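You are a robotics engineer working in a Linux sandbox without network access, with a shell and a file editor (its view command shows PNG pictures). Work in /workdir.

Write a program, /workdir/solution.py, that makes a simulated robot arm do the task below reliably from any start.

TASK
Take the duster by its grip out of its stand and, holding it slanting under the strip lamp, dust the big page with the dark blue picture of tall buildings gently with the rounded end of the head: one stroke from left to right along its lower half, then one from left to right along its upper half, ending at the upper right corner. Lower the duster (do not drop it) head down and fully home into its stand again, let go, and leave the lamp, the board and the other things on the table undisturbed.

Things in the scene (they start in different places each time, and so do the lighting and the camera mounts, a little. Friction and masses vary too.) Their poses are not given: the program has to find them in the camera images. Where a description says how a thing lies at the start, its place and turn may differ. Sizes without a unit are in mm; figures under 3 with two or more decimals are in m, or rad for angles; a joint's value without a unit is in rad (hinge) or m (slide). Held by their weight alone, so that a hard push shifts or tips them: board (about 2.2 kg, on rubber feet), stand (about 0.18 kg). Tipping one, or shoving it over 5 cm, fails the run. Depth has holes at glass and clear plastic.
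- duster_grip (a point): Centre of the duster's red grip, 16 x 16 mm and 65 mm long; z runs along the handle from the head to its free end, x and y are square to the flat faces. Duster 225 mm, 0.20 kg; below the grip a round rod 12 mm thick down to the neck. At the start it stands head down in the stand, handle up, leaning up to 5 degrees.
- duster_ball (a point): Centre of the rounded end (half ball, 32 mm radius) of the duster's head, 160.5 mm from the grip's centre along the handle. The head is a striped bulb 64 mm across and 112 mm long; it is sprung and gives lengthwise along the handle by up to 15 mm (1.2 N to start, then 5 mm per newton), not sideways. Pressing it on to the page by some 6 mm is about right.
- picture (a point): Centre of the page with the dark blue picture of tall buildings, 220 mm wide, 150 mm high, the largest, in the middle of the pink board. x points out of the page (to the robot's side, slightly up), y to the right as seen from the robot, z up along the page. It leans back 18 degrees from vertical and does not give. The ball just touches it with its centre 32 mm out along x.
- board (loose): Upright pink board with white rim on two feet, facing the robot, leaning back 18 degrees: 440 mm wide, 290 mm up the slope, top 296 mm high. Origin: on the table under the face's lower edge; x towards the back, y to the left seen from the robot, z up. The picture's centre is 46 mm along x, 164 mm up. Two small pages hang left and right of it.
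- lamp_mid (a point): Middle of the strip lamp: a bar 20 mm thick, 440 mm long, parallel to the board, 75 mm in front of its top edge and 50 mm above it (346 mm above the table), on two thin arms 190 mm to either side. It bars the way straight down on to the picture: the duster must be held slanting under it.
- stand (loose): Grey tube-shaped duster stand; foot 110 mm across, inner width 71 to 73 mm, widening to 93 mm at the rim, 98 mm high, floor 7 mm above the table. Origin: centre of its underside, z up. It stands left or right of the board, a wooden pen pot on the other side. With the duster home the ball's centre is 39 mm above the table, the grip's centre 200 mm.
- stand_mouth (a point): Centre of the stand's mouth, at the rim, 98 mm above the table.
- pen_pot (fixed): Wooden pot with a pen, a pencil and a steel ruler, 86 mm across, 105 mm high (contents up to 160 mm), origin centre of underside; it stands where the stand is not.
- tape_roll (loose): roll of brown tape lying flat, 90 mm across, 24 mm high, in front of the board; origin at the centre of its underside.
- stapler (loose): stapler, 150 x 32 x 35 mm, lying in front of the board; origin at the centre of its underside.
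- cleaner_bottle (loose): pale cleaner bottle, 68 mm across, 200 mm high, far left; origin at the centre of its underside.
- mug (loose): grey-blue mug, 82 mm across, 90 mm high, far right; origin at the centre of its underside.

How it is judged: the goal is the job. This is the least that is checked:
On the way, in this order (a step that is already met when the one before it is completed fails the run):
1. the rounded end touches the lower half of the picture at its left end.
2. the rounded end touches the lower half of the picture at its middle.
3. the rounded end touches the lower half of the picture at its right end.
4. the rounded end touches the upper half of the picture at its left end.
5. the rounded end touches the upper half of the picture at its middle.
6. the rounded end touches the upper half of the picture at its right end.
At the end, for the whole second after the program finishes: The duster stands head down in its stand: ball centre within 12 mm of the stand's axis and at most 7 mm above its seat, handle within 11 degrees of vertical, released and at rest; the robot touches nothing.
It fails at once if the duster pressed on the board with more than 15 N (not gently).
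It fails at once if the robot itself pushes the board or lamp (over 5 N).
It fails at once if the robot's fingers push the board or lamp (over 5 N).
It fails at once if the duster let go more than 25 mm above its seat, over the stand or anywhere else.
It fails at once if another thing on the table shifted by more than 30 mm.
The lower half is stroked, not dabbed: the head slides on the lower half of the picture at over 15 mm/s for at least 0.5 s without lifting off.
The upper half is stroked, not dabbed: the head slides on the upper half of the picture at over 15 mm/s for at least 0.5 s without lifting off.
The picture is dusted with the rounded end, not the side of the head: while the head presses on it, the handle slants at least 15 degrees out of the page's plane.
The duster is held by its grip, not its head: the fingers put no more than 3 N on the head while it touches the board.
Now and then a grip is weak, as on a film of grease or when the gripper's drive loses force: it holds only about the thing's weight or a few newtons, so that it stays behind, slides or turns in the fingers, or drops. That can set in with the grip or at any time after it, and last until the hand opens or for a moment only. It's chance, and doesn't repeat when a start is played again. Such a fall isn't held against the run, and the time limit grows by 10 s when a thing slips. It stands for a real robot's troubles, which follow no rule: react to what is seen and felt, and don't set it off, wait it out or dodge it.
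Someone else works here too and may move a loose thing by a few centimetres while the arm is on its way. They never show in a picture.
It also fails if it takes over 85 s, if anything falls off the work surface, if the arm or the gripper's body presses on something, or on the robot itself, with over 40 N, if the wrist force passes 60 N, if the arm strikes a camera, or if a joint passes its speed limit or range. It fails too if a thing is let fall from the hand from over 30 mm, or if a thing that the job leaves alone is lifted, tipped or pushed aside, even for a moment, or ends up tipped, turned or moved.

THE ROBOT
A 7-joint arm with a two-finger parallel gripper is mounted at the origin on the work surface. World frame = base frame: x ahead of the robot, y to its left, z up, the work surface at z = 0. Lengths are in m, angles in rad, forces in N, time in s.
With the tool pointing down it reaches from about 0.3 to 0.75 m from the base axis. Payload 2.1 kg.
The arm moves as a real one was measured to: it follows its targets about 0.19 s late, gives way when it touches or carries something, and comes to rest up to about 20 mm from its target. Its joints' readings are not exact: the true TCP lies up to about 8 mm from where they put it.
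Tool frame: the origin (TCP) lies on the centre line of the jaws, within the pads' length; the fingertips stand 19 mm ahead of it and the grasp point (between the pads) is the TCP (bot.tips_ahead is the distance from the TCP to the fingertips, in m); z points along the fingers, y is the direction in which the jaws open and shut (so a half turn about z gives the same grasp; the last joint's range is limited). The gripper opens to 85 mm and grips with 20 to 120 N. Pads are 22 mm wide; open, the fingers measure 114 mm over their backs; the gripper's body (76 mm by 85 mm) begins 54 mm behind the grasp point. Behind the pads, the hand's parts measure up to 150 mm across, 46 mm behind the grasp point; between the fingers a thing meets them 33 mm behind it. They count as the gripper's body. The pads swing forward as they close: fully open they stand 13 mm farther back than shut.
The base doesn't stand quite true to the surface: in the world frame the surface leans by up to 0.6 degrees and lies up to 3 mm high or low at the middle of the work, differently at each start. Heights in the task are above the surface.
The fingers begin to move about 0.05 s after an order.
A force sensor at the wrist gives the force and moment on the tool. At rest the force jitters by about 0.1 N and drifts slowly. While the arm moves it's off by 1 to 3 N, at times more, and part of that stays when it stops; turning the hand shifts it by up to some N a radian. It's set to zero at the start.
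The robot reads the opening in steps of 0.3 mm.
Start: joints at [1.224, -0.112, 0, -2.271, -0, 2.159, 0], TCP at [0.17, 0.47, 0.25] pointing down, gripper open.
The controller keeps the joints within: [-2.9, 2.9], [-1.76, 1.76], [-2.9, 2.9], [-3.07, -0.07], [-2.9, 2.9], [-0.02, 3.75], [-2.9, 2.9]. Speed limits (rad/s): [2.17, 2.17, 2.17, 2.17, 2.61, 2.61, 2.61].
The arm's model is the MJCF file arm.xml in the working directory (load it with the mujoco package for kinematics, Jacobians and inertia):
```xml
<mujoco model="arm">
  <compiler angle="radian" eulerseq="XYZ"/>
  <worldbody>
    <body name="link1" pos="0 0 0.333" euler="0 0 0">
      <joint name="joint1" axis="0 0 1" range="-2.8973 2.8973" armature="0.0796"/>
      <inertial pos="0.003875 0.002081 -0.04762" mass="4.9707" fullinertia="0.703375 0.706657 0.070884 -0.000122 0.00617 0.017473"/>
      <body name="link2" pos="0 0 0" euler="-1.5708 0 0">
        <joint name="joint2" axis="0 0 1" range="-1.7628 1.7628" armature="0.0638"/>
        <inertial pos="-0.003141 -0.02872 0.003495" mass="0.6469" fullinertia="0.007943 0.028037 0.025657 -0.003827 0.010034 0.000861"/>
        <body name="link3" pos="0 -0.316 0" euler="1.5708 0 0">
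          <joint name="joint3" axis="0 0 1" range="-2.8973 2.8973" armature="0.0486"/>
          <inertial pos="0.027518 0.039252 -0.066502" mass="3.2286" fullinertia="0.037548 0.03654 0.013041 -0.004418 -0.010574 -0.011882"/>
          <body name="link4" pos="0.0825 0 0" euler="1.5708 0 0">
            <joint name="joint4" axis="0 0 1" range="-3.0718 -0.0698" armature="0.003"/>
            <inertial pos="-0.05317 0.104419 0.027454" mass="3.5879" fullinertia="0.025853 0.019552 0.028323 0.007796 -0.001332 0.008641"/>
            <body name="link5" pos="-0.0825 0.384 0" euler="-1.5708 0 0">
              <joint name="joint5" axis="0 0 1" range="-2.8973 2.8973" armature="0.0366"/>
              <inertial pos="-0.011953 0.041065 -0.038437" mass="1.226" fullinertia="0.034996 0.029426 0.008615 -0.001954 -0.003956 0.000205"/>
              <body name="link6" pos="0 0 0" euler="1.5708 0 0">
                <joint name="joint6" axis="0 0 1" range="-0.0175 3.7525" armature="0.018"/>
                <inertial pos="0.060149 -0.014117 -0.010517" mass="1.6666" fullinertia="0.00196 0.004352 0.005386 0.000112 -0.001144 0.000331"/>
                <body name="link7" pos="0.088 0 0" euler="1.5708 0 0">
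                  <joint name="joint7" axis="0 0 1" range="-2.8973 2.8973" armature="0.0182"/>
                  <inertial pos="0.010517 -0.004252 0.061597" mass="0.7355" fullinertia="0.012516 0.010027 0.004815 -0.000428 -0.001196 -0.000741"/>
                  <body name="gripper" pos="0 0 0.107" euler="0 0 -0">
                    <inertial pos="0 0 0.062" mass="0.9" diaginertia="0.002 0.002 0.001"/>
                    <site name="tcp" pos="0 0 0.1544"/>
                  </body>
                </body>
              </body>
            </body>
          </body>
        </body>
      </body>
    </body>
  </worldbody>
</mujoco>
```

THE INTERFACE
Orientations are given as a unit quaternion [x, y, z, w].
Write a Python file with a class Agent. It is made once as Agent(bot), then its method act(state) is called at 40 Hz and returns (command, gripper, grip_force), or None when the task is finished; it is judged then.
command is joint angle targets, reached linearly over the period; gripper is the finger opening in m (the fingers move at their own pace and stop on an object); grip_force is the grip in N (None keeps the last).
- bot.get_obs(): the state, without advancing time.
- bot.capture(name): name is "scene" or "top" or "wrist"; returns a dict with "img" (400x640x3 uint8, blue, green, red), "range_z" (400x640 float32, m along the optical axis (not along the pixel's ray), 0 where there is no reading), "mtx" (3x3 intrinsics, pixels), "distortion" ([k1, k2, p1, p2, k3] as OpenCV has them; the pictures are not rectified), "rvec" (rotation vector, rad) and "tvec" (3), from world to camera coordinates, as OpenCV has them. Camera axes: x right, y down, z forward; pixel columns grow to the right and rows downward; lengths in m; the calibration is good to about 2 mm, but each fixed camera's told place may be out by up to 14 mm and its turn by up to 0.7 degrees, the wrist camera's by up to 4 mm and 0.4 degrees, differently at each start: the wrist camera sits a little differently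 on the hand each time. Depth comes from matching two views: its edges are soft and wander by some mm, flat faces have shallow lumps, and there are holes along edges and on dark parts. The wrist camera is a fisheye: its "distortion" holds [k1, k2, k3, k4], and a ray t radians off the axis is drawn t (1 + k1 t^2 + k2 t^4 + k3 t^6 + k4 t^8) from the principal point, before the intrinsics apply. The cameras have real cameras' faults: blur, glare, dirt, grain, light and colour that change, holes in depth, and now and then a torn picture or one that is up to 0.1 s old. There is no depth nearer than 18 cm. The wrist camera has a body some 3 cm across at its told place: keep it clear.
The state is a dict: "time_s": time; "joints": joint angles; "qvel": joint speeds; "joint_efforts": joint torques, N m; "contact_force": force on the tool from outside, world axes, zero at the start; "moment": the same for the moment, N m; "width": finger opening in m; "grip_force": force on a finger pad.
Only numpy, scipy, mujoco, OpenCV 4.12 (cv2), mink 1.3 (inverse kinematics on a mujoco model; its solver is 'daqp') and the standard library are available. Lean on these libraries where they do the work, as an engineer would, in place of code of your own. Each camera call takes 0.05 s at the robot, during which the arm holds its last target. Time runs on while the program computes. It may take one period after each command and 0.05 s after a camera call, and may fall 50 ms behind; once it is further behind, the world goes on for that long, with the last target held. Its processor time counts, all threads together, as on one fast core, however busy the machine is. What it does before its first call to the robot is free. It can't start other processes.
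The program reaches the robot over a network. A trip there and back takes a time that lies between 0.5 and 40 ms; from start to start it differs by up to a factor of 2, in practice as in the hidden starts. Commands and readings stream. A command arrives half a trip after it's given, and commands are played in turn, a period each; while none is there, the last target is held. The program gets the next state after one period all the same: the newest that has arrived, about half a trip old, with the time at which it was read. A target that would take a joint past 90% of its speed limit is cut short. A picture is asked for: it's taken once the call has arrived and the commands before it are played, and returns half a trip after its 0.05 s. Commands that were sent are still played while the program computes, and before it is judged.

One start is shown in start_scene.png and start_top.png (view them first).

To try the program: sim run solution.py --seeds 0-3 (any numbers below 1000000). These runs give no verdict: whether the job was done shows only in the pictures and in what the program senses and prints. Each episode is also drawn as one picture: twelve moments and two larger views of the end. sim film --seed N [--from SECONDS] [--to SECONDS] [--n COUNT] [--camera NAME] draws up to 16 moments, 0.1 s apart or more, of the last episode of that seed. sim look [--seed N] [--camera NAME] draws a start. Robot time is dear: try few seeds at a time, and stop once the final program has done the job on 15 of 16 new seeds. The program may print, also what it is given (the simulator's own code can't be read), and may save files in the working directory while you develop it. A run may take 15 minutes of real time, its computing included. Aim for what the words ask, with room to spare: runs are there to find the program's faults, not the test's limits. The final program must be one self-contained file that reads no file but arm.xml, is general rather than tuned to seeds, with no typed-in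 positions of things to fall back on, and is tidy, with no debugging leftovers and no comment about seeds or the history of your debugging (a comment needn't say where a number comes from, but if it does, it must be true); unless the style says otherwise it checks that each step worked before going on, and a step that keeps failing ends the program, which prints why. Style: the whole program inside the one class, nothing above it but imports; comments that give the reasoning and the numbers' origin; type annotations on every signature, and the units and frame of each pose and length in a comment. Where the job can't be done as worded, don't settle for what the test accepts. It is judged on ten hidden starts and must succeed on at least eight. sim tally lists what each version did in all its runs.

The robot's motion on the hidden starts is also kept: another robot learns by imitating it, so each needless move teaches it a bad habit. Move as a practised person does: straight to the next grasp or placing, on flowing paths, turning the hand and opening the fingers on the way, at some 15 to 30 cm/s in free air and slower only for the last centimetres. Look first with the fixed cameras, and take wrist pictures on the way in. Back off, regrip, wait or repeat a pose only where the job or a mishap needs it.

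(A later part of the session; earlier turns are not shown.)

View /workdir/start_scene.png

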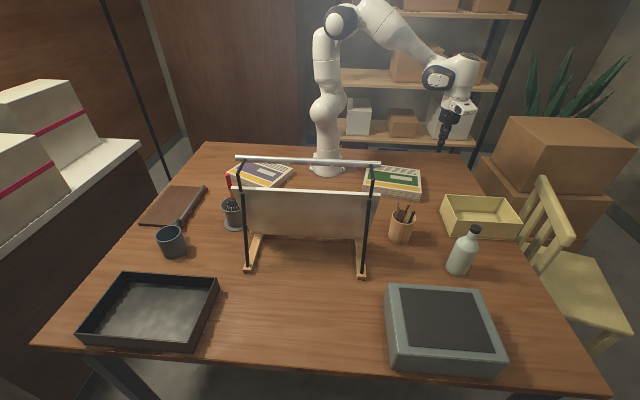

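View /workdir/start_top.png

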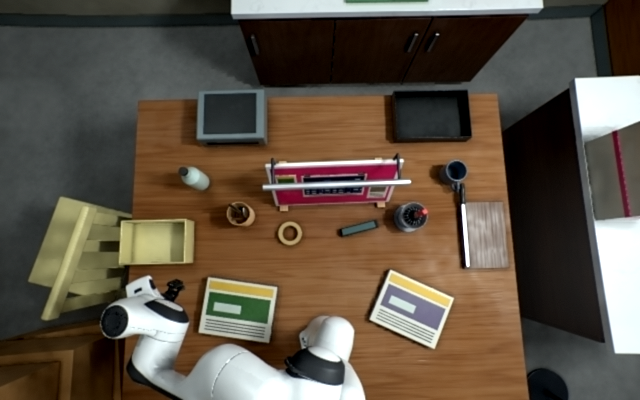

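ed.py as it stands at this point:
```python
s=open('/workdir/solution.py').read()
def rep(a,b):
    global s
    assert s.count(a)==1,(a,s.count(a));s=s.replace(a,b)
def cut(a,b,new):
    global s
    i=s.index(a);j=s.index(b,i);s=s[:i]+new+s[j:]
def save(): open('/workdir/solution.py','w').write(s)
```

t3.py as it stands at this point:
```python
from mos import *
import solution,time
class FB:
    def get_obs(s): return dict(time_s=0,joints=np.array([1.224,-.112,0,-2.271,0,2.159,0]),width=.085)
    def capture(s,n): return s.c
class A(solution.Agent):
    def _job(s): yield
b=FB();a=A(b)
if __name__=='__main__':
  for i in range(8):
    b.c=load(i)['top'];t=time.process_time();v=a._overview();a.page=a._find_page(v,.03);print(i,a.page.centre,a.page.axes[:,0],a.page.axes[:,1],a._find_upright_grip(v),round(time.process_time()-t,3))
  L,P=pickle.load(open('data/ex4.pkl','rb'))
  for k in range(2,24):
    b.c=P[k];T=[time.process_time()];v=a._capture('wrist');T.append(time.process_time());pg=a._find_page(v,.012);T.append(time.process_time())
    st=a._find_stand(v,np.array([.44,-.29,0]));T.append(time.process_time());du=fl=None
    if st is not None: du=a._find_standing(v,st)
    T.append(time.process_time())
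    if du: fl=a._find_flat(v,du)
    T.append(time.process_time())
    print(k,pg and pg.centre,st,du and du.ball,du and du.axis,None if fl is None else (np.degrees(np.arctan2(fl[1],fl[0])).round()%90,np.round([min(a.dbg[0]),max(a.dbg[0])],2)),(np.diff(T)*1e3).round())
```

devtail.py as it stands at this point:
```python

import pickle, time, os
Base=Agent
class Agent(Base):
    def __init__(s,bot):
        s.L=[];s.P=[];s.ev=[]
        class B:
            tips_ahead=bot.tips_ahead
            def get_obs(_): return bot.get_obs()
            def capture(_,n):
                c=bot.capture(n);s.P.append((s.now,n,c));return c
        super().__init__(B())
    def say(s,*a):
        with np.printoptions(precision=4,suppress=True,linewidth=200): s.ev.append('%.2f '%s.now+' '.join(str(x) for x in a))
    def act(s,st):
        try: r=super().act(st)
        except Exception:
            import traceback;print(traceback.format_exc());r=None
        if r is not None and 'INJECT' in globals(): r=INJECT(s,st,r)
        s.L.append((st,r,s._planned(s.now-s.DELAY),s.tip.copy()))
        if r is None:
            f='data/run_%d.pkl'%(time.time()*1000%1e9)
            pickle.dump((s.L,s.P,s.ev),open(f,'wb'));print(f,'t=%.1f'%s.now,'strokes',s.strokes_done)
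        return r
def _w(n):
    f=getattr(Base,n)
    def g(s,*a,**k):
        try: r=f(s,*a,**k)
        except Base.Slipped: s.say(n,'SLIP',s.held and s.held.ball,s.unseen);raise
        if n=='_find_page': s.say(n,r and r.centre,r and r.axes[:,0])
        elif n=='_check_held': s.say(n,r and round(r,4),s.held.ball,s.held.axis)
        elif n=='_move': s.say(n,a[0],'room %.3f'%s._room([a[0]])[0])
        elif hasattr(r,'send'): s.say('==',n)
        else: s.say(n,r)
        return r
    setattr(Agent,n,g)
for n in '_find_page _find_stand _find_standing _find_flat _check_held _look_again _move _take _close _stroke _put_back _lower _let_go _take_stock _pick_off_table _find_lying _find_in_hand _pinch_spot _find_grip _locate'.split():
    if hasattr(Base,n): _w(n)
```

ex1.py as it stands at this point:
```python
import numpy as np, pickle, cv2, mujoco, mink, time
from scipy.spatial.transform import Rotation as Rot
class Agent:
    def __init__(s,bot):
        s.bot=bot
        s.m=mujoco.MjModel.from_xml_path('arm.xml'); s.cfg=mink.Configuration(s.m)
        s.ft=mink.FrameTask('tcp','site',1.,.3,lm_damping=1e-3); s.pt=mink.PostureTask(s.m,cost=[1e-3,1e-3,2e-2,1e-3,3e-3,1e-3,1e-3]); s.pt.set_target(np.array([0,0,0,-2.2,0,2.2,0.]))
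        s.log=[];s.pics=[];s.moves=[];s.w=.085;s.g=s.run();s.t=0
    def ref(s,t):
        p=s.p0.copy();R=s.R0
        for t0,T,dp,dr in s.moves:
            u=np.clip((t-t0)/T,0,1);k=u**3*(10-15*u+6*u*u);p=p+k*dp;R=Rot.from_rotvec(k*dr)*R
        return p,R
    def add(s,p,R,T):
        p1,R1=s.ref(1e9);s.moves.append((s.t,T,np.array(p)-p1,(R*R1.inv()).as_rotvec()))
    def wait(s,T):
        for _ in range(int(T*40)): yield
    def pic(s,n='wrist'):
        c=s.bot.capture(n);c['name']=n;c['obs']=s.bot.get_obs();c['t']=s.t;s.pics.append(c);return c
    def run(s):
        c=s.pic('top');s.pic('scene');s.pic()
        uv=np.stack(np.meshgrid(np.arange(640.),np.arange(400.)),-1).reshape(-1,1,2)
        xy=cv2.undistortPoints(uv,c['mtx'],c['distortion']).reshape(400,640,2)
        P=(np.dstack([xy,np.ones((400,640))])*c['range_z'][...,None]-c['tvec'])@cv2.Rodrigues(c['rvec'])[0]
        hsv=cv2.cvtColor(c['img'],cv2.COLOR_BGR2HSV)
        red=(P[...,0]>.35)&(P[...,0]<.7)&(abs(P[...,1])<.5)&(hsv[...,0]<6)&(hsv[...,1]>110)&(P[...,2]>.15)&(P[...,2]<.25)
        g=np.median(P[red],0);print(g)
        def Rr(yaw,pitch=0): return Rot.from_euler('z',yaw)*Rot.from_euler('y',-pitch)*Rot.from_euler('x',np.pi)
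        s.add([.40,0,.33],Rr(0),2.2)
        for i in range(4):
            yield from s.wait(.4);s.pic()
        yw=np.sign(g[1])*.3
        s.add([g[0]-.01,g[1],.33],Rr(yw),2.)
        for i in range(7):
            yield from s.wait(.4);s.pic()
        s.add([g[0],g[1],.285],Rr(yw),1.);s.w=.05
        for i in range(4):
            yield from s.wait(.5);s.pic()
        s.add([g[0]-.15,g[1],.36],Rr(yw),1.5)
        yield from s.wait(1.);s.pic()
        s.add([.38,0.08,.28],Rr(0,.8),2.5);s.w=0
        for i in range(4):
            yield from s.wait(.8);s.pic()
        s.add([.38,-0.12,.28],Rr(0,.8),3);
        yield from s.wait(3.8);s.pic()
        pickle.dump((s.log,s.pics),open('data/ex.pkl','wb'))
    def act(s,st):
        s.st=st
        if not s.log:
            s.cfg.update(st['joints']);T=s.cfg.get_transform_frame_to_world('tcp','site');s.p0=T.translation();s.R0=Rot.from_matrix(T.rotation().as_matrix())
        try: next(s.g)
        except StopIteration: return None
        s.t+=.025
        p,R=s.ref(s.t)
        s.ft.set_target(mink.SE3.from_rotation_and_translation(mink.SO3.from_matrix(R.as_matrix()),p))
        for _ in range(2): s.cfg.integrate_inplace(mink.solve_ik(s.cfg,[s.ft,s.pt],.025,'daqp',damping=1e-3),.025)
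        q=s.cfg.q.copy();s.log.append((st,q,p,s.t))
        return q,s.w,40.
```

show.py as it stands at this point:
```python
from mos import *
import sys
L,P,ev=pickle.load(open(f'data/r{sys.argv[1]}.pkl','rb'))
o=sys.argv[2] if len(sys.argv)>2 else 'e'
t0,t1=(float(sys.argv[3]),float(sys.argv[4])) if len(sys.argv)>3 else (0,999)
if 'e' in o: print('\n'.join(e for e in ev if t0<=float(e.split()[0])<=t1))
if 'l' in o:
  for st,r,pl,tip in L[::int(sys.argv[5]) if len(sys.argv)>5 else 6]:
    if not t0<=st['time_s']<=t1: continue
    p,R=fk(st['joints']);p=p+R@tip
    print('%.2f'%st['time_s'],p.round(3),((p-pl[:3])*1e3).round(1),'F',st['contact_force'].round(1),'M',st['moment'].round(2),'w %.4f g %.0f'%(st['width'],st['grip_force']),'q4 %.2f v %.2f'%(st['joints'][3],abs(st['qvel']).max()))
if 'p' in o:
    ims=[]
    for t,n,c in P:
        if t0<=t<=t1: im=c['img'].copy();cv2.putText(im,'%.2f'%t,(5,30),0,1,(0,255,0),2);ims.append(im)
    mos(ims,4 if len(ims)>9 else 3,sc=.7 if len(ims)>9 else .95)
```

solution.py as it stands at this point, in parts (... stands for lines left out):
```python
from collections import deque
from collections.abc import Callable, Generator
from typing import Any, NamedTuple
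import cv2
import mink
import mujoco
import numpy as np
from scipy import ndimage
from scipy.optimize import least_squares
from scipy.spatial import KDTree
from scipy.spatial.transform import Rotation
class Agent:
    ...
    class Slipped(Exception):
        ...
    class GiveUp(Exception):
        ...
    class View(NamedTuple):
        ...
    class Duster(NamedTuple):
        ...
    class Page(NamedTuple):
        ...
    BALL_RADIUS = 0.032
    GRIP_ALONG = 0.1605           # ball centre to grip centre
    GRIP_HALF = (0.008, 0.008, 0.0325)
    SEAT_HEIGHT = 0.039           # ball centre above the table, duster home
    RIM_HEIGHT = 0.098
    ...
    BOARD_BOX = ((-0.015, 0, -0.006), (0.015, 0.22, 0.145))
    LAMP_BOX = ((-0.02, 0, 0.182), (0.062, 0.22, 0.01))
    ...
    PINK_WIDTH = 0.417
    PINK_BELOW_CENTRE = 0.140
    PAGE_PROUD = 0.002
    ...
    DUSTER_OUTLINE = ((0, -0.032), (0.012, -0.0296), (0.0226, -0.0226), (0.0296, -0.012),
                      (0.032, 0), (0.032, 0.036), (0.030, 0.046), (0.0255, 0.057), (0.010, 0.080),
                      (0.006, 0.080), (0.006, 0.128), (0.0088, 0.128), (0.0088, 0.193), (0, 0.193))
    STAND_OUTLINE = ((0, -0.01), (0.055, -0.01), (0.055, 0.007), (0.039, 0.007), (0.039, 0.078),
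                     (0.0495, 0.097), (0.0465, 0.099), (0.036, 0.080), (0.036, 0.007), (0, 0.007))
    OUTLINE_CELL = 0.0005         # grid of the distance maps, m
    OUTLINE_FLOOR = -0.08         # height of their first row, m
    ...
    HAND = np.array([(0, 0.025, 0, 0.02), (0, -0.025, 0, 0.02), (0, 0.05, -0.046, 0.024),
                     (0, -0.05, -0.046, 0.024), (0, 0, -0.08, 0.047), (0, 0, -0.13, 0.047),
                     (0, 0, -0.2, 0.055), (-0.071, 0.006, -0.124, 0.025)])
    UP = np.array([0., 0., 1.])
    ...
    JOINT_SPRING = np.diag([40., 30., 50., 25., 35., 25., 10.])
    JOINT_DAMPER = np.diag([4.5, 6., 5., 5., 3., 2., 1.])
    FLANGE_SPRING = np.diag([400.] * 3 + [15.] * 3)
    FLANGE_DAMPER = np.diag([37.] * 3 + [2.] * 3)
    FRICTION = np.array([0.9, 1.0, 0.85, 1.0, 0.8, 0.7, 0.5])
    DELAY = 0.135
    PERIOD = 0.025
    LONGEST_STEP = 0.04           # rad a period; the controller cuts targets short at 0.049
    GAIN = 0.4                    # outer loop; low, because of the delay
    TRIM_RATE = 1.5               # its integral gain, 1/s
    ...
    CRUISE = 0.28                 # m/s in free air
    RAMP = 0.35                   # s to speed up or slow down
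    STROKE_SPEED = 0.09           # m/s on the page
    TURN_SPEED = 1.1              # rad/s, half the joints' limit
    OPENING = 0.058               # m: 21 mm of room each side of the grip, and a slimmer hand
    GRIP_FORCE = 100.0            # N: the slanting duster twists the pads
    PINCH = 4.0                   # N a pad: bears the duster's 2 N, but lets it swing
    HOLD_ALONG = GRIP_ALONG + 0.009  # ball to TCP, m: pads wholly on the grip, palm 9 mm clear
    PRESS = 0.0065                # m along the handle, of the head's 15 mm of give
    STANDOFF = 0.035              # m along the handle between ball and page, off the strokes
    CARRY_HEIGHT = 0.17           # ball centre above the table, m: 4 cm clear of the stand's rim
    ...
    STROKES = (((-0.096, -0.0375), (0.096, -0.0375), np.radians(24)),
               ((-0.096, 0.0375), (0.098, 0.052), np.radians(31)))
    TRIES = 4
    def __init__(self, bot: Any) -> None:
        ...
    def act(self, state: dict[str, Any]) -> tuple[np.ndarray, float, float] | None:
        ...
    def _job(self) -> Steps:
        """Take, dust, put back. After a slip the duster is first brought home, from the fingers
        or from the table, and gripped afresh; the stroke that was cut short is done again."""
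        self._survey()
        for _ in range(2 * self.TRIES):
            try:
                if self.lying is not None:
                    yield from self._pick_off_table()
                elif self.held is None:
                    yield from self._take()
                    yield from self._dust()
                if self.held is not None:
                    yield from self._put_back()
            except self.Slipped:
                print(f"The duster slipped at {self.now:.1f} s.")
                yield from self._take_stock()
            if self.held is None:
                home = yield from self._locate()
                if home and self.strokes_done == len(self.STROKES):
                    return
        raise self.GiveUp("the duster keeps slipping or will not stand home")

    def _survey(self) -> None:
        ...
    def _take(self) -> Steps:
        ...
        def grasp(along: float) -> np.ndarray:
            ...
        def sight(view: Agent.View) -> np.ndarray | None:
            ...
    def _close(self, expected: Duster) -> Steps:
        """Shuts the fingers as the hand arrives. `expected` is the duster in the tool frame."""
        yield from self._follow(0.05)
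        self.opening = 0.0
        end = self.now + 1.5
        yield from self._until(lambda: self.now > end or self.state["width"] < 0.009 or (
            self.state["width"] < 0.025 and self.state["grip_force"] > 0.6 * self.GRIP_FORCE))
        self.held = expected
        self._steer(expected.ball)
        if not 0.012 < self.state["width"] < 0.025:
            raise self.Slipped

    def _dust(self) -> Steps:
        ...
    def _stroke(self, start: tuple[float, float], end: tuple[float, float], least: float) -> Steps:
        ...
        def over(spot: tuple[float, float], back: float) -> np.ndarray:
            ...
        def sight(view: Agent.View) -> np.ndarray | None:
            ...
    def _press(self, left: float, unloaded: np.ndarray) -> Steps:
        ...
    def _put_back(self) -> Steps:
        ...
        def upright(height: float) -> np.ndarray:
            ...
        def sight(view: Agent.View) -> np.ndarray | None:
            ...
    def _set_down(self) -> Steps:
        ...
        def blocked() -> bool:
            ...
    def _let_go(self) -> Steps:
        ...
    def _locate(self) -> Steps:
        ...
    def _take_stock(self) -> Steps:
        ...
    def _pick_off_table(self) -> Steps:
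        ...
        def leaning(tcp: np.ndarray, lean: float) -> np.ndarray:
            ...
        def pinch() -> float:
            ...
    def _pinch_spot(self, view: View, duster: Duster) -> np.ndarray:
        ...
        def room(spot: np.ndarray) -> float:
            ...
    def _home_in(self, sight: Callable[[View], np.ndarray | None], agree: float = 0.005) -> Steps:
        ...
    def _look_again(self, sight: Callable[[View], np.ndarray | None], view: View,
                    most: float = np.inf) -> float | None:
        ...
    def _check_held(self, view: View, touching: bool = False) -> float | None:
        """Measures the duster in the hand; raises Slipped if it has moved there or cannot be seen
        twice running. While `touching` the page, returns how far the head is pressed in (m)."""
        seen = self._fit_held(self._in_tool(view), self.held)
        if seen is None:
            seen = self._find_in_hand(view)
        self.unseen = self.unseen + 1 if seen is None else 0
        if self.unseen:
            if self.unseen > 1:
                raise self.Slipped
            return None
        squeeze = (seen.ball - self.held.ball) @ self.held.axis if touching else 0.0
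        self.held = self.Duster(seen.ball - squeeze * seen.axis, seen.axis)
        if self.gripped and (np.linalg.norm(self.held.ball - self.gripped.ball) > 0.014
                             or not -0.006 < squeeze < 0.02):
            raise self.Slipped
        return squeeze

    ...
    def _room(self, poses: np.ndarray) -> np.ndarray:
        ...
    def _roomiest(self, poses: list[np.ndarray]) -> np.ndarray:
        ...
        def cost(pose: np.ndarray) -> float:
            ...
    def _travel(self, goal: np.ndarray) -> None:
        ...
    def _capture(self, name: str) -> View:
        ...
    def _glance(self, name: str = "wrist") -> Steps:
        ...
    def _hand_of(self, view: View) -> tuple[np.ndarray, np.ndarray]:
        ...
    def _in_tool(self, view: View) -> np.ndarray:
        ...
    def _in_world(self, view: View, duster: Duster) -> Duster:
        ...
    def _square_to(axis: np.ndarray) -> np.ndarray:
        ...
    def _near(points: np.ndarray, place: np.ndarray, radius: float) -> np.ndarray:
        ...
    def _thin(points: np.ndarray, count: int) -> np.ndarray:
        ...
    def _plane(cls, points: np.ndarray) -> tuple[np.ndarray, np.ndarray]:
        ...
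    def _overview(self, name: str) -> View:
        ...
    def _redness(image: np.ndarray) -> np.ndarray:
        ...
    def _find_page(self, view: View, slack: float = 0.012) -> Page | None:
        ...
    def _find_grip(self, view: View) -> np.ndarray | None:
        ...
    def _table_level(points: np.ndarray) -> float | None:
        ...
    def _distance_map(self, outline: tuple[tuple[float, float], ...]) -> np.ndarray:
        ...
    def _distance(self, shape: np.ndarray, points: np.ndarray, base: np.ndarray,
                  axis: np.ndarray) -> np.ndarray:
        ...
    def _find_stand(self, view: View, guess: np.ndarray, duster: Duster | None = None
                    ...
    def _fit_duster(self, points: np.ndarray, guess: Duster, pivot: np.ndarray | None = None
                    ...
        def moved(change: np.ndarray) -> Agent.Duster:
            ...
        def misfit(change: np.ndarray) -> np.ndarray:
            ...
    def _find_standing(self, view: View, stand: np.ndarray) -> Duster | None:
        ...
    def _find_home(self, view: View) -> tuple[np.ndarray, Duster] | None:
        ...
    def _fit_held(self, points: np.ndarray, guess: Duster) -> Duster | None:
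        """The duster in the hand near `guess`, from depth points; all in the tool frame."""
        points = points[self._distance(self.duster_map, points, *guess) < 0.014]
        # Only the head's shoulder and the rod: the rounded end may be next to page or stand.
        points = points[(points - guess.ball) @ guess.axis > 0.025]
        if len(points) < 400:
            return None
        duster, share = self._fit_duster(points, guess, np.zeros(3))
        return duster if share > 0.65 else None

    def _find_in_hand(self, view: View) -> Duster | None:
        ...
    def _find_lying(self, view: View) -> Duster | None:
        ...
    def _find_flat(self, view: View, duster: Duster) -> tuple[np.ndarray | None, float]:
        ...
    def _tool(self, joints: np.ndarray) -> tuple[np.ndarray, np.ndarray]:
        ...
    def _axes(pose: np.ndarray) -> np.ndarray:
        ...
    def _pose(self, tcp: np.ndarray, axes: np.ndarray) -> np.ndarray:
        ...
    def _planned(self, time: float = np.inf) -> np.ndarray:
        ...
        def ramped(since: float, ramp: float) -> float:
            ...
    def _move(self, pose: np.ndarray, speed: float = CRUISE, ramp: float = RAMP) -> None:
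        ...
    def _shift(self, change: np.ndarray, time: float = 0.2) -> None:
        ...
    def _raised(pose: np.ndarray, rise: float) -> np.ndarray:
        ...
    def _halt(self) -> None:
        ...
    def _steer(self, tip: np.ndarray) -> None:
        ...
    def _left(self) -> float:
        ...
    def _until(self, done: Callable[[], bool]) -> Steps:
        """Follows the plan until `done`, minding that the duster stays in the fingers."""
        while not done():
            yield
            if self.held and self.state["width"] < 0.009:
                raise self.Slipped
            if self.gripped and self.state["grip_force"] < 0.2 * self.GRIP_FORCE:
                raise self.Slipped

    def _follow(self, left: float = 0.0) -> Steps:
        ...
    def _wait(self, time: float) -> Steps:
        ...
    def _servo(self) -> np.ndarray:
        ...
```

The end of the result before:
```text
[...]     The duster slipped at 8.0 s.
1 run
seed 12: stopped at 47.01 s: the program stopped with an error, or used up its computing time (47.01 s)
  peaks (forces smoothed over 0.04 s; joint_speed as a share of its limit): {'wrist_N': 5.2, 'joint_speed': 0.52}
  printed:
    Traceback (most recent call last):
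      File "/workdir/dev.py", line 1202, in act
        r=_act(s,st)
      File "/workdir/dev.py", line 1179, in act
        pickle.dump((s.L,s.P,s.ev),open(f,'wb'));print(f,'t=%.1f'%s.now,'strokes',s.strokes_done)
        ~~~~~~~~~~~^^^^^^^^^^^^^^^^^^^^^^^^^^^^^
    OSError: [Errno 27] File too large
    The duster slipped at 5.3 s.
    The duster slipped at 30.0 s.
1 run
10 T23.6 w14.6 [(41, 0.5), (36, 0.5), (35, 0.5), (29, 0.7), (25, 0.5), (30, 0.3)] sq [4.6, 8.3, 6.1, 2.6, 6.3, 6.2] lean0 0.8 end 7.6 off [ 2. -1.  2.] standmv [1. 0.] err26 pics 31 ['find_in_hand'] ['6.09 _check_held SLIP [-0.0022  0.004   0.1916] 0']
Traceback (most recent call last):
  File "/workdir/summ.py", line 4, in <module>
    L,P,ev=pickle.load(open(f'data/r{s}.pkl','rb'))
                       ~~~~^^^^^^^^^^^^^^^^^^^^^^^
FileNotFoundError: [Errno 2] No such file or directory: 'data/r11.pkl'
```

```bash
cd /workdir; rm -f data/run_*; python - <<'E'
s=open('devtail.py').read()
s=s.replace("pickle.dump((s.L,s.P,s.ev)","s.P=[(t,n,dict(c,img=cv2.imencode('.jpg',c['img'],[1,97])[1],range_z=cv2.imencode('.png',(c['range_z']*5000).clip(0,65535).astype('u2'))[1])) for t,n,c in s.P]\n            pickle.dump((s.L,s.P,s.ev)")
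open('devtail.py','w').write(s)
open('u.py','a').write('''
def run(s):
    L,P,ev=pickle.load(open(f'data/r{s}.pkl','rb'))
    for t,n,c in P:
        if c['img'].ndim<3: c['img']=cv2.imdecode(c['img'],1);c['range_z']=(cv2.imdecode(c['range_z'],-1)/5000).astype('f4')
    return L,P,ev
''')
E
sed -i "s/pickle.load(open(f'data\/r{sys.argv\[1\]}.pkl','rb'))/run(sys.argv[1])/" show.py
python show.py 10 e 5 12 | cut -c1-140; python show.py 10 l 5.4 8 3 | cut -c1-140; sim film --seed 12 --from 27.5 --to 35 --n 16 --camera wrist; ls pics
```

```text
5.59 _move [ 0.4885 -0.4384  0.1726 -0.0072 -0.0017 -0.2221] room 0.112
6.09 _check_held SLIP [-0.0022  0.004   0.1916] 0
6.09 == _take_stock
6.44 _find_in_hand None
6.56 _find_in_hand Duster(ball=array([0.0042, 0.0015, 0.2555]), axis=array([ 0.0325, -0.0216, -0.9992]))
6.56 == _put_back
6.56 _move [ 0.4889 -0.4381  0.0502  0.0141 -0.0364 -0.2175] room 0.103
6.56 _move [ 0.4889 -0.4381  0.0362  0.0141 -0.0364 -0.2175] room 0.103
6.67 _check_held 0.0 [0.0054 0.0009 0.2515] [ 0.0299 -0.0584 -0.9978]
6.67 _find_stand [ 0.4905 -0.4361  0.0039]
6.67 _look_again 0.003090264312495033
6.72 == _take_stock
7.33 == _locate
7.44 _find_stand [ 0.4887 -0.4381  0.0013]
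7.44 _find_standing Duster(ball=array([ 0.4877, -0.4394,  0.0417]), axis=array([0.0915, 0.0771, 0.9928]))
7.44 == _take
7.57 _find_stand [ 0.4893 -0.4402  0.005 ]
7.57 _find_standing Duster(ball=array([ 0.4876, -0.4399,  0.0418]), axis=array([0.0952, 0.0804, 0.9922]))
7.57 _find_page None None
7.57 _find_flat (array([-0.4922,  0.8702, -0.0232]), np.float64(0.6689931003442707))
7.57 _look_again 0.03790192255770477
7.84 _find_stand [ 0.4888 -0.4379  0.0016]
7.84 _find_standing Duster(ball=array([ 0.4868, -0.4388,  0.0417]), axis=array([0.0917, 0.0872, 0.992 ]))
7.84 _find_flat (array([-0.4212,  0.906 , -0.0407]), np.float64(0.5317114142421546))
7.84 _look_again 0.0031157032770392427
7.84 _move [ 0.5024 -0.424   0.2099 -0.1261  0.0139 -0.437 ] room 0.073
8.21 _find_stand [ 0.4904 -0.4354  0.0048]
8.21 _find_standing Duster(ball=array([ 0.4892, -0.4383,  0.0435]), axis=array([0.0769, 0.0842, 0.9935]))
8.21 _find_flat (array([-0.4961,  0.8675, -0.0351]), np.float64(0.3299700194814915))
8.21 _look_again 0.0020059972985356786
8.21 == _close
9.33 _move [ 0.4892 -0.4383  0.1745 -0.1142  0.0011 -0.3227] room 0.095
9.82 _check_held 0.0 [-0.0026  0.0016  0.1694] [ 0.02    0.0132 -0.9997]
9.82 == _stroke
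9.82 _move [ 0.4172 -0.3355  0.1741 -0.0914 -0.1098 -0.2581] room 0.071
9.82 _move [ 0.5552  0.0372  0.1728  0.     -0.5533  0.    ] room 0.026
10.74 _check_held 0.0 [-0.0031  0.0028  0.1695] [ 0.0247 -0.0063 -0.9997]
10.74 _find_page [ 0.5929 -0.0503  0.1631] [-0.9499  0.0589  0.3068]
10.74 _look_again 0.01928680531221599
11.42 _check_held 0.0 [-0.0031  0.0025  0.1694] [ 0.0248 -0.0016 -0.9997]
11.42 _find_page None None
11.42 _look_again None
11.77 _check_held 0.0 [-0.0032  0.0023  0.1694] [ 0.025   0.0026 -0.9997]
11.77 _find_page None None
11.77 _look_again None
5.47 [ 0.489 -0.437  0.21 ] [ 0.3 -0.2 -1.3] F [ 0.3 -0.1  0. ] M [0.05 0.08 0.  ] w 0.0323 g 0 q4 -1.72 v 0.02
5.54 [ 0.49  -0.437  0.21 ] [ 0.4 -0.1 -1.3] F [0.2 0.2 0.1] M [ 0.1   0.09 -0.01] w 0.0208 g 0 q4 -1.72 v 0.02
5.62 [ 0.489 -0.438  0.04 ] [ 0.5 -0.  -1.3] F [-0.1 -0.1  0.4] M [-0.04  0.05  0.  ] w 0.0146 g 97 q4 -1.72 v 0.01
5.69 [ 0.489 -0.438  0.04 ] [ 0.6  0.  -1.3] F [ 0.1 -0.   0.4] M [-0.02  0.05  0.01] w 0.0146 g 98 q4 -1.72 v 0.01
5.77 [ 0.489 -0.439  0.041] [ 0.7 -0.2 -1.2] F [ 0.1  0.2 -1.5] M [ 0.06  0.04 -0.  ] w 0.0159 g 98 q4 -1.72 v 0.01
5.84 [ 0.49  -0.439  0.042] [ 1.4 -0.5 -2.2] F [ 0.  -0.1 -2.6] M [ 0.09  0.09 -0.  ] w 0.0159 g 98 q4 -1.72 v 0.05
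5.92 [ 0.491 -0.44   0.047] [ 2.3 -1.2 -3.2] F [ 0.4  0.5 -3. ] M [0.04 0.11 0.01] w 0.0159 g 98 q4 -1.71 v 0.21
5.99 [ 0.491 -0.44   0.057] [  2.7  -1.7 -30.7] F [-0.8  1.3 -2.6] M [ 0.04  0.1  -0.01] w 0.0159 g 98 q4 -1.69 v 0.37
6.17 [ 0.492 -0.44   0.098] [ 3.1 -1.9  2. ] F [ 0.2 -1.6  0.1] M [0.08 0.08 0.  ] w 0.0159 g 98 q4 -1.64 v 0.49
6.24 [ 0.492 -0.441  0.115] [ 3.6 -2.2  5. ] F [ 0.3 -0.6  0.2] M [ 0.06  0.05 -0.  ] w 0.0159 g 98 q4 -1.62 v 0.47
6.32 [ 0.491 -0.439  0.127] [ 2.2 -0.8  5.5] F [ 1.  -0.3  1.1] M [0.1  0.11 0.  ] w 0.0159 g 98 q4 -1.60 v 0.35
6.58 [ 0.488 -0.441  0.039] [-1.8  2.7 -1.3] F [-0.   0.3 -1. ] M [ 0.05  0.09 -0.  ] w 0.0159 g 0 q4 -1.59 v 0.05
6.75 [ 0.487 -0.44   0.038] [-2.1  3.4 -2. ] F [ 0.3  0.2 -0.2] M [ 0.04  0.07 -0.  ] w 0.0028 g 0 q4 -1.59 v 0.01
6.83 [ 0.488 -0.441  0.039] [-1.6  2.4 -1.7] F [-0.1  0.3 -0.6] M [0.11 0.1  0.  ] w 0.0000 g 0 q4 -1.59 v 0.04
6.90 [ 0.489 -0.443  0.042] [-0.  -0.2 -0.3] F [0.5 0.1 0.4] M [ 0.08  0.01 -0.01] w 0.0000 g 0 q4 -1.59 v 0.13
6.97 [ 0.486 -0.438  0.299] [ 0.4 -1.7  0.7] F [-0.3 -0.2  0.4] M [ 0.06  0.13 -0.01] w 0.0000 g 0 q4 -1.60 v 0.11
7.05 [ 0.485 -0.438  0.299] [-0.8 -1.7  1.3] F [-0.3  0.2  0.3] M [0.07 0.19 0.  ] w 0.0034 g 0 q4 -1.61 v 0.01
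7.12 [ 0.485 -0.438  0.299] [-0.7 -1.6  1.2] F [ 0.3  0.1 -0.3] M [ 0.12  0.11 -0.01] w 0.0146 g 0 q4 -1.61 v 0.01
7.20 [ 0.486 -0.437  0.299] [-0.5 -1.4  1.2] F [ 0.2 -0.  -0.4] M [ 0.09  0.11 -0.  ] w 0.0258 g 0 q4 -1.61 v 0.01
7.28 [ 0.486 -0.437  0.299] [-0.4 -1.2  1.2] F [ 0.3 -0.2 -0.1] M [0.08 0.1  0.  ] w 0.0370 g 0 q4 -1.61 v 0.00
7.35 [ 0.486 -0.437  0.299] [-0.3 -1.1  1.2] F [0.2 0.  0.3] M [0.07 0.1  0.01] w 0.0482 g 0 q4 -1.61 v 0.00
7.62 [ 0.486 -0.437  0.299] [-0.3 -1.1  1.2] F [ 0.2 -0.   0.1] M [ 0.08  0.1  -0.01] w 0.0578 g 0 q4 -1.61 v 0.00
7.69 [ 0.486 -0.437  0.299] [-0.3 -1.1  1.2] F [ 0.3 -0.1  0.1] M [ 0.07  0.1  -0.  ] w 0.0578 g 0 q4 -1.61 v 0.00
7.87 [ 0.487 -0.435  0.295] [-2.5 -1.7  1.4] F [-1.5 -1.7  1.6] M [-0.06  0.27  0.01] w 0.0578 g 0 q4 -1.61 v 0.73
7.94 [ 0.492 -0.431  0.289] [-2.8 -0.2  0.3] F [-0.4 -1.3  1.1] M [ 0.09  0.07 -0.02] w 0.0578 g 0 q4 -1.60 v 0.56
picture: /workdir/pics/part_2_12.png
film_10_4.png
film_13_0.png
film_13_1.png
film_13_2.png
film_19_3.png
film_19_4.png
film_19_5.png
film_19_6.png
film_19_7.png
film_19_8.png
film_20_8.png
film_21_6.png
film_22_6.png
film_23_6.png
film_24_6.png
film_25_10.png
film_26_11.png
film_27_12.png
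film_9_4.png
look_1.png
look_2.png
look_3.png
look_4.png
look_5.png
part_0_1.png
part_1_6.png
part_2_12.png
```

View /workdir/pics/part_2_12.png

View /workdir/pics/film_27_12.png

View /workdir/pics/film_26_11.png

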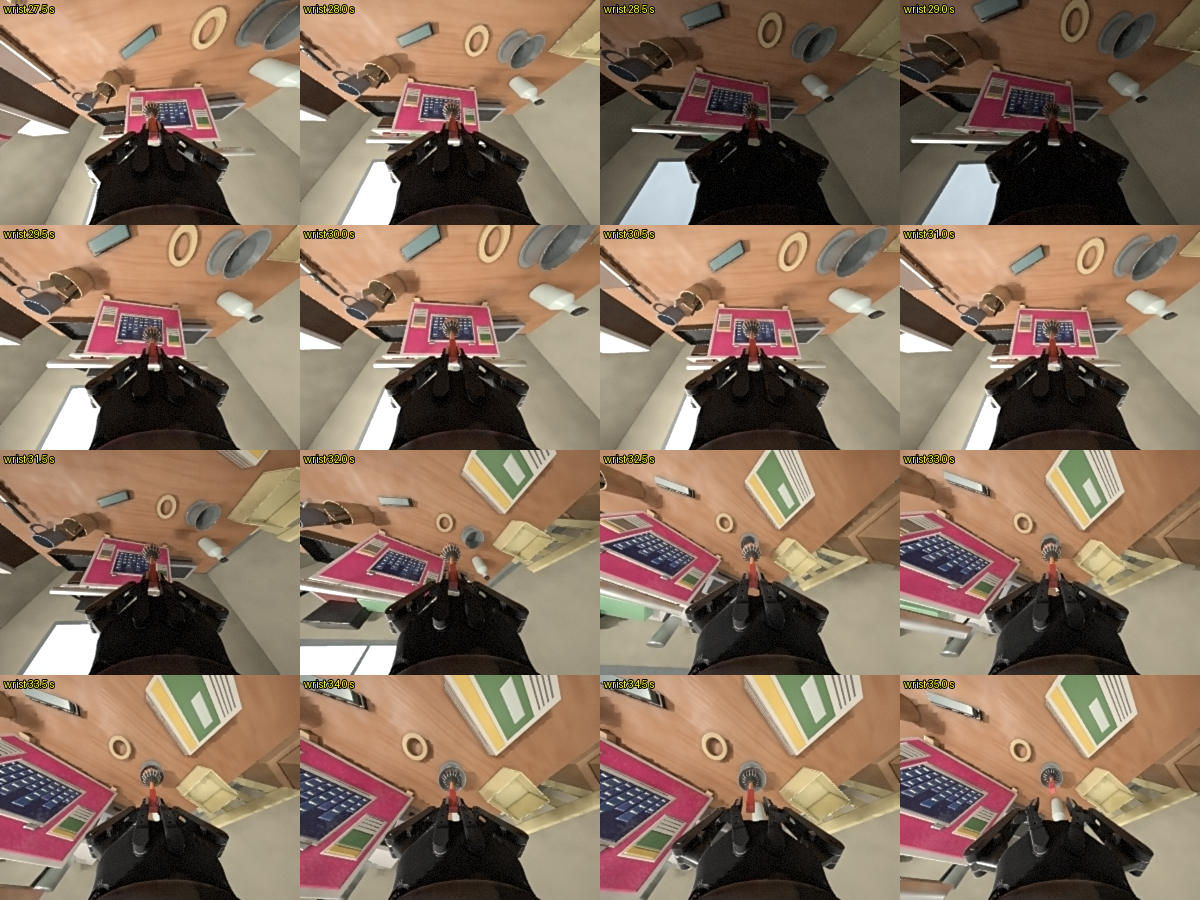

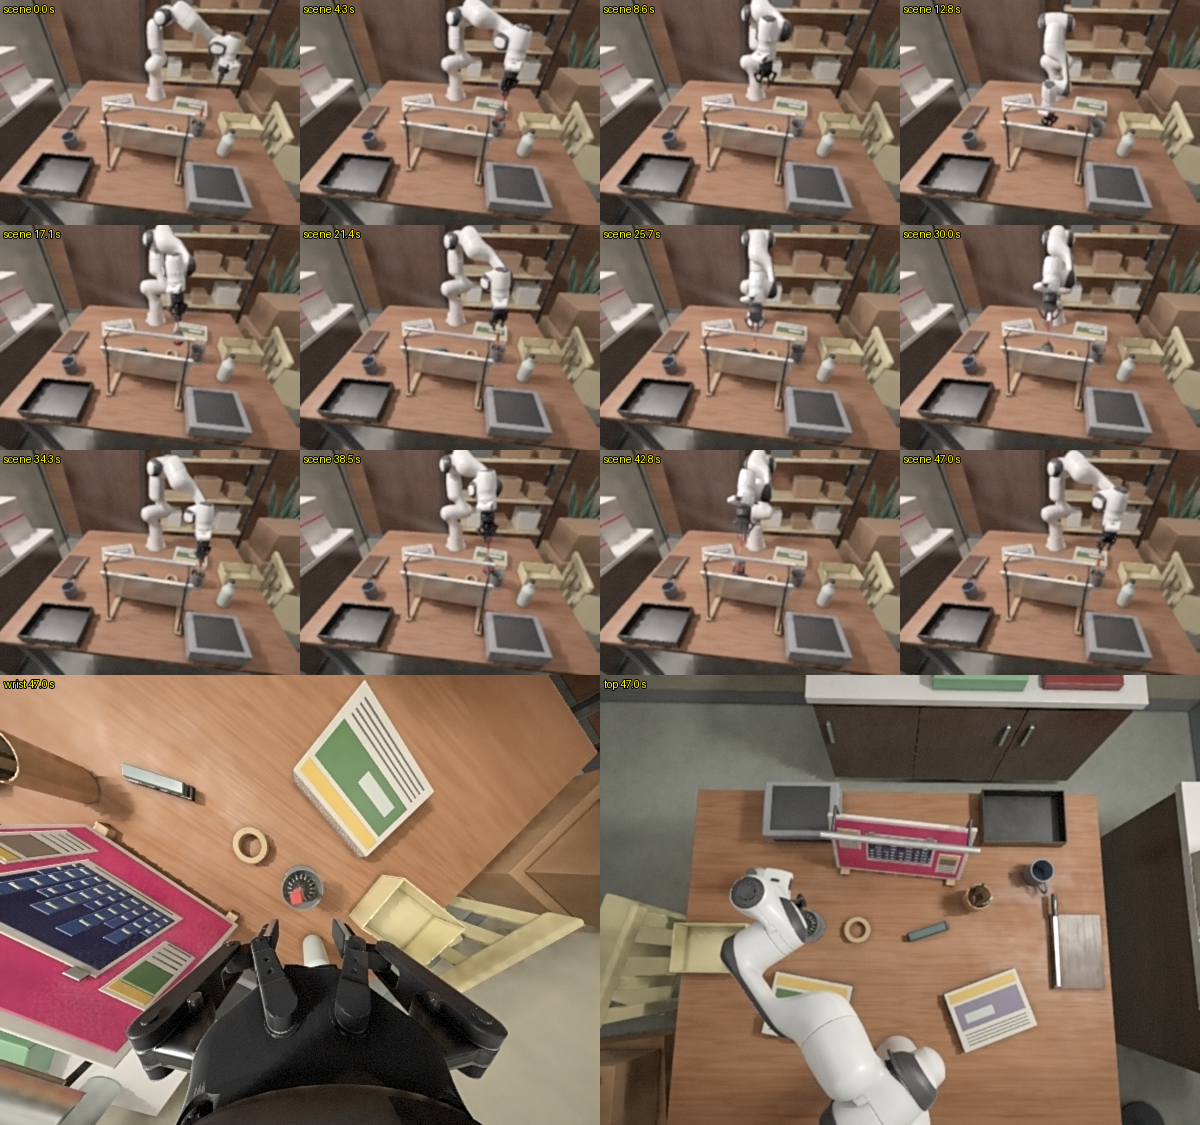

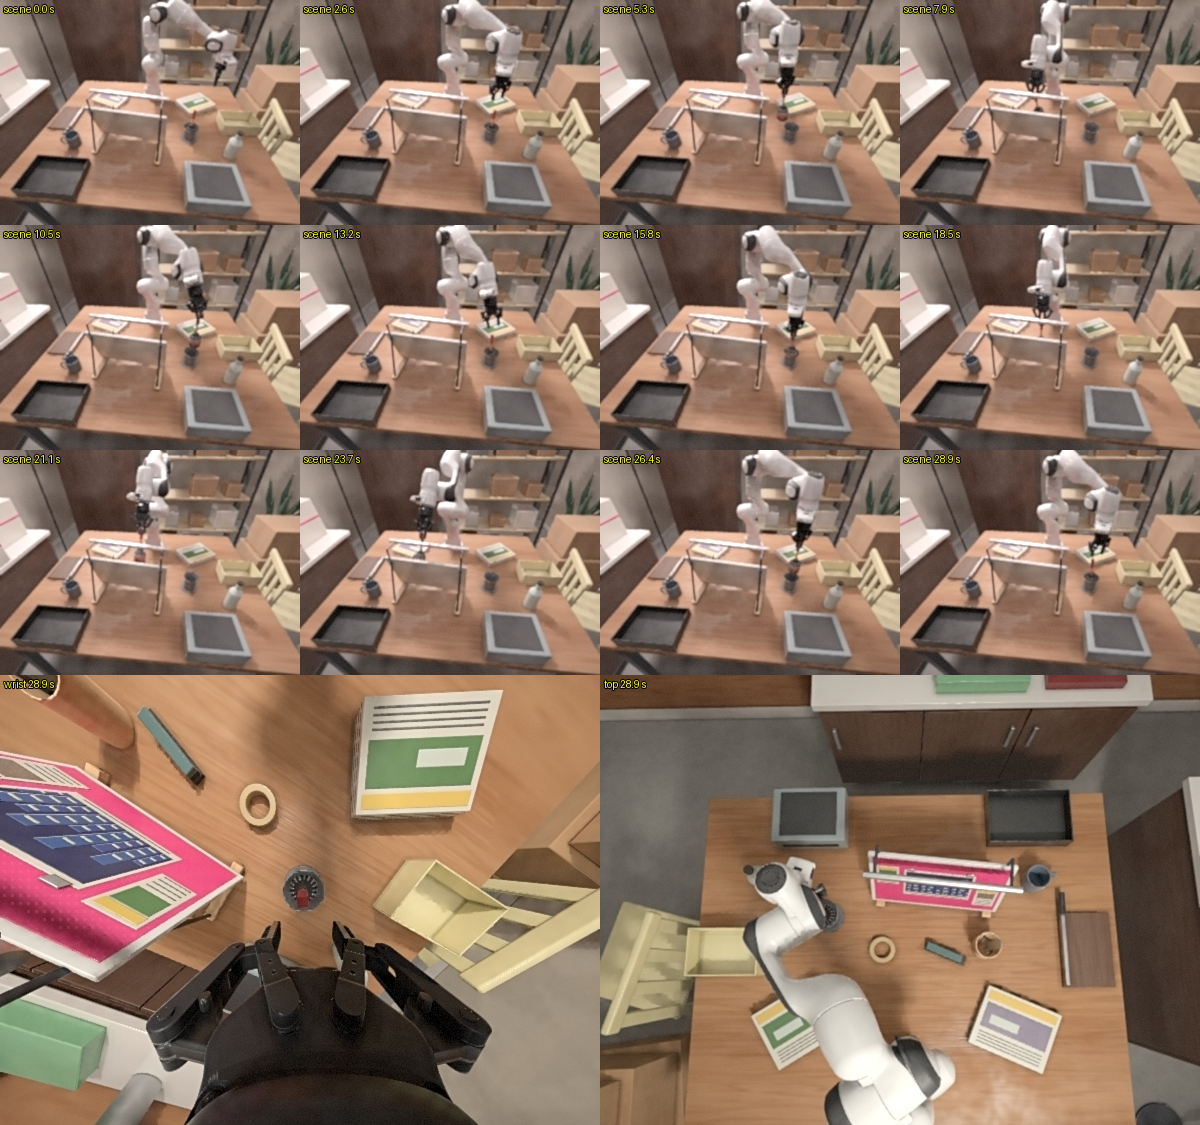

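```bash
cd /workdir; python - <<'E'
from ed import *
rep("""            except self.Slipped:
                print(f"The duster slipped at {self.now:.1f} s.")""","""            except self.Slipped as sign:
                print(f"Slip at {self.now:.1f} s: {sign}")""")
rep("""0.025:
            raise self.Slipped""","""0.025:
            raise self.Slipped("the fingers did not close on the grip")""")
rep("""            if self.unseen > 1:
                raise self.Slipped""","""            if self.unseen > 1:
                raise self.Slipped("the head is not seen in the hand")""")
rep("""squeeze < 0.02):
            raise self.Slipped""","""squeeze < 0.02):
            raise self.Slipped("the duster has moved in the fingers")""")
rep("""0.009:
                raise self.Slipped""","""0.009:
                raise self.Slipped("the fingers are empty")""")
rep("""GRIP_FORCE:
                raise self.Slipped""","""GRIP_FORCE:
                raise self.Slipped("the grip has lost its force")""")
rep("""        return duster if share > 0.65 else None""","""        # Farther out, the handle's end would have left the pads.
        return duster if share > 0.65 and np.linalg.norm(duster.ball) < 0.215 else None""")
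save()
E
cat > t8.py <<'E'
from t3 import *
import sys
ims=[];rec=[]
_m=cv2.minAreaRect
def mm(x):
    r=_m(x);rec.append((sorted(np.round(r[1],3)),round(r[2],1)));return r
cv2.minAreaRect=mm
for s in sys.argv[1:]:
    L,P,ev=run(s)
    for t,n,c in P[2:]:
        if not any(abs(float(e.split()[0])-t-.09)<.04 and '_find_page' in e for e in ev): continue
        b.c=c;rec.clear();v=a._capture('wrist');p=a._find_page(v)
        print(s,round(t,2),p is not None,rec and (float(rec[0][0][0]),float(rec[0][0][1]),rec[0][1]))
        if p is None and t>4.5: im=c['img'].copy();cv2.putText(im,'%s %.2f'%(s,t),(5,30),0,1,(0,255,0),2);ims.append(im)
mos(ims[:12],3,sc=.9)
E
python t8.py 0 1 2 3 5 7 10
```

View /workdir/m.png

```text
0 4.17 False []
0 8.14 False (0.182, 0.253, 1.0)
0 8.79 False (0.251, 0.365, 0.8)
0 9.14 False (0.255, 0.259, 1.1)
0 9.41 True (0.241, 0.411, 0.6)
0 9.68 True (0.262, 0.413, 0.9)
0 13.36 True (0.26, 0.413, 1.3)
0 13.62 True (0.262, 0.415, 1.3)
1 3.48 False (0.262, 0.4, 1.1)
1 6.55 True (0.263, 0.428, 2.7)
1 7.19 False (0.265, 0.393, 1.4)
1 7.54 False (0.256, 0.265, 1.1)
1 7.83 True (0.208, 0.42, 1.2)
1 8.11 True (0.262, 0.417, 1.1)
1 11.81 True (0.264, 0.418, 1.3)
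1 12.07 True (0.267, 0.416, 0.9)
2 3.58 False (0.226, 0.393, 1.4)
2 6.6 True (0.257, 0.417, 0.9)
2 7.33 False (0.259, 0.264, 0.4)
2 7.59 True (0.264, 0.411, 88.7)
2 7.85 True (0.262, 0.416, 0.4)
2 11.51 True (0.265, 0.412, 89.5)
2 11.77 True (0.262, 0.416, 0.5)
3 3.59 False (0.261, 0.405, 1.5)
3 6.72 True (0.258, 0.423, 1.7)
3 7.54 False (0.25, 0.265, 0.9)
3 7.83 True (0.231, 0.417, 0.7)
3 8.1 True (0.262, 0.419, 1.3)
3 11.81 True (0.268, 0.415, 0.2)
3 12.07 True (0.266, 0.416, 0.8)
5 1.57 True (0.267, 0.421, 89.5)
5 4.58 True (0.266, 0.418, 89.7)
5 4.83 True (0.266, 0.407, 89.9)
5 8.53 True (0.27, 0.417, 89.7)
5 8.78 True (0.267, 0.42, 0.3)
7 1.97 True (0.256, 0.406, 89.3)
7 5.02 True (0.261, 0.412, 89.0)
7 5.44 True (0.263, 0.407, 89.2)
7 5.71 False (0.263, 0.401, 89.8)
7 5.97 True (0.263, 0.41, 0.2)
7 9.68 True (0.264, 0.416, 0.8)
7 9.95 True (0.263, 0.415, 0.7)
10 3.74 False (0.26, 0.393, 1.1)
10 7.47 False []
10 10.65 True (0.259, 0.421, 1.4)
10 11.32 False (0.267, 0.391, 0.9)
10 11.67 False (0.264, 0.266, 0.9)
10 11.94 True (0.201, 0.415, 0.9)
10 12.23 True (0.262, 0.416, 0.9)
10 15.92 True (0.265, 0.413, 0.4)
10 16.18 True (0.264, 0.416, 1.1)
```

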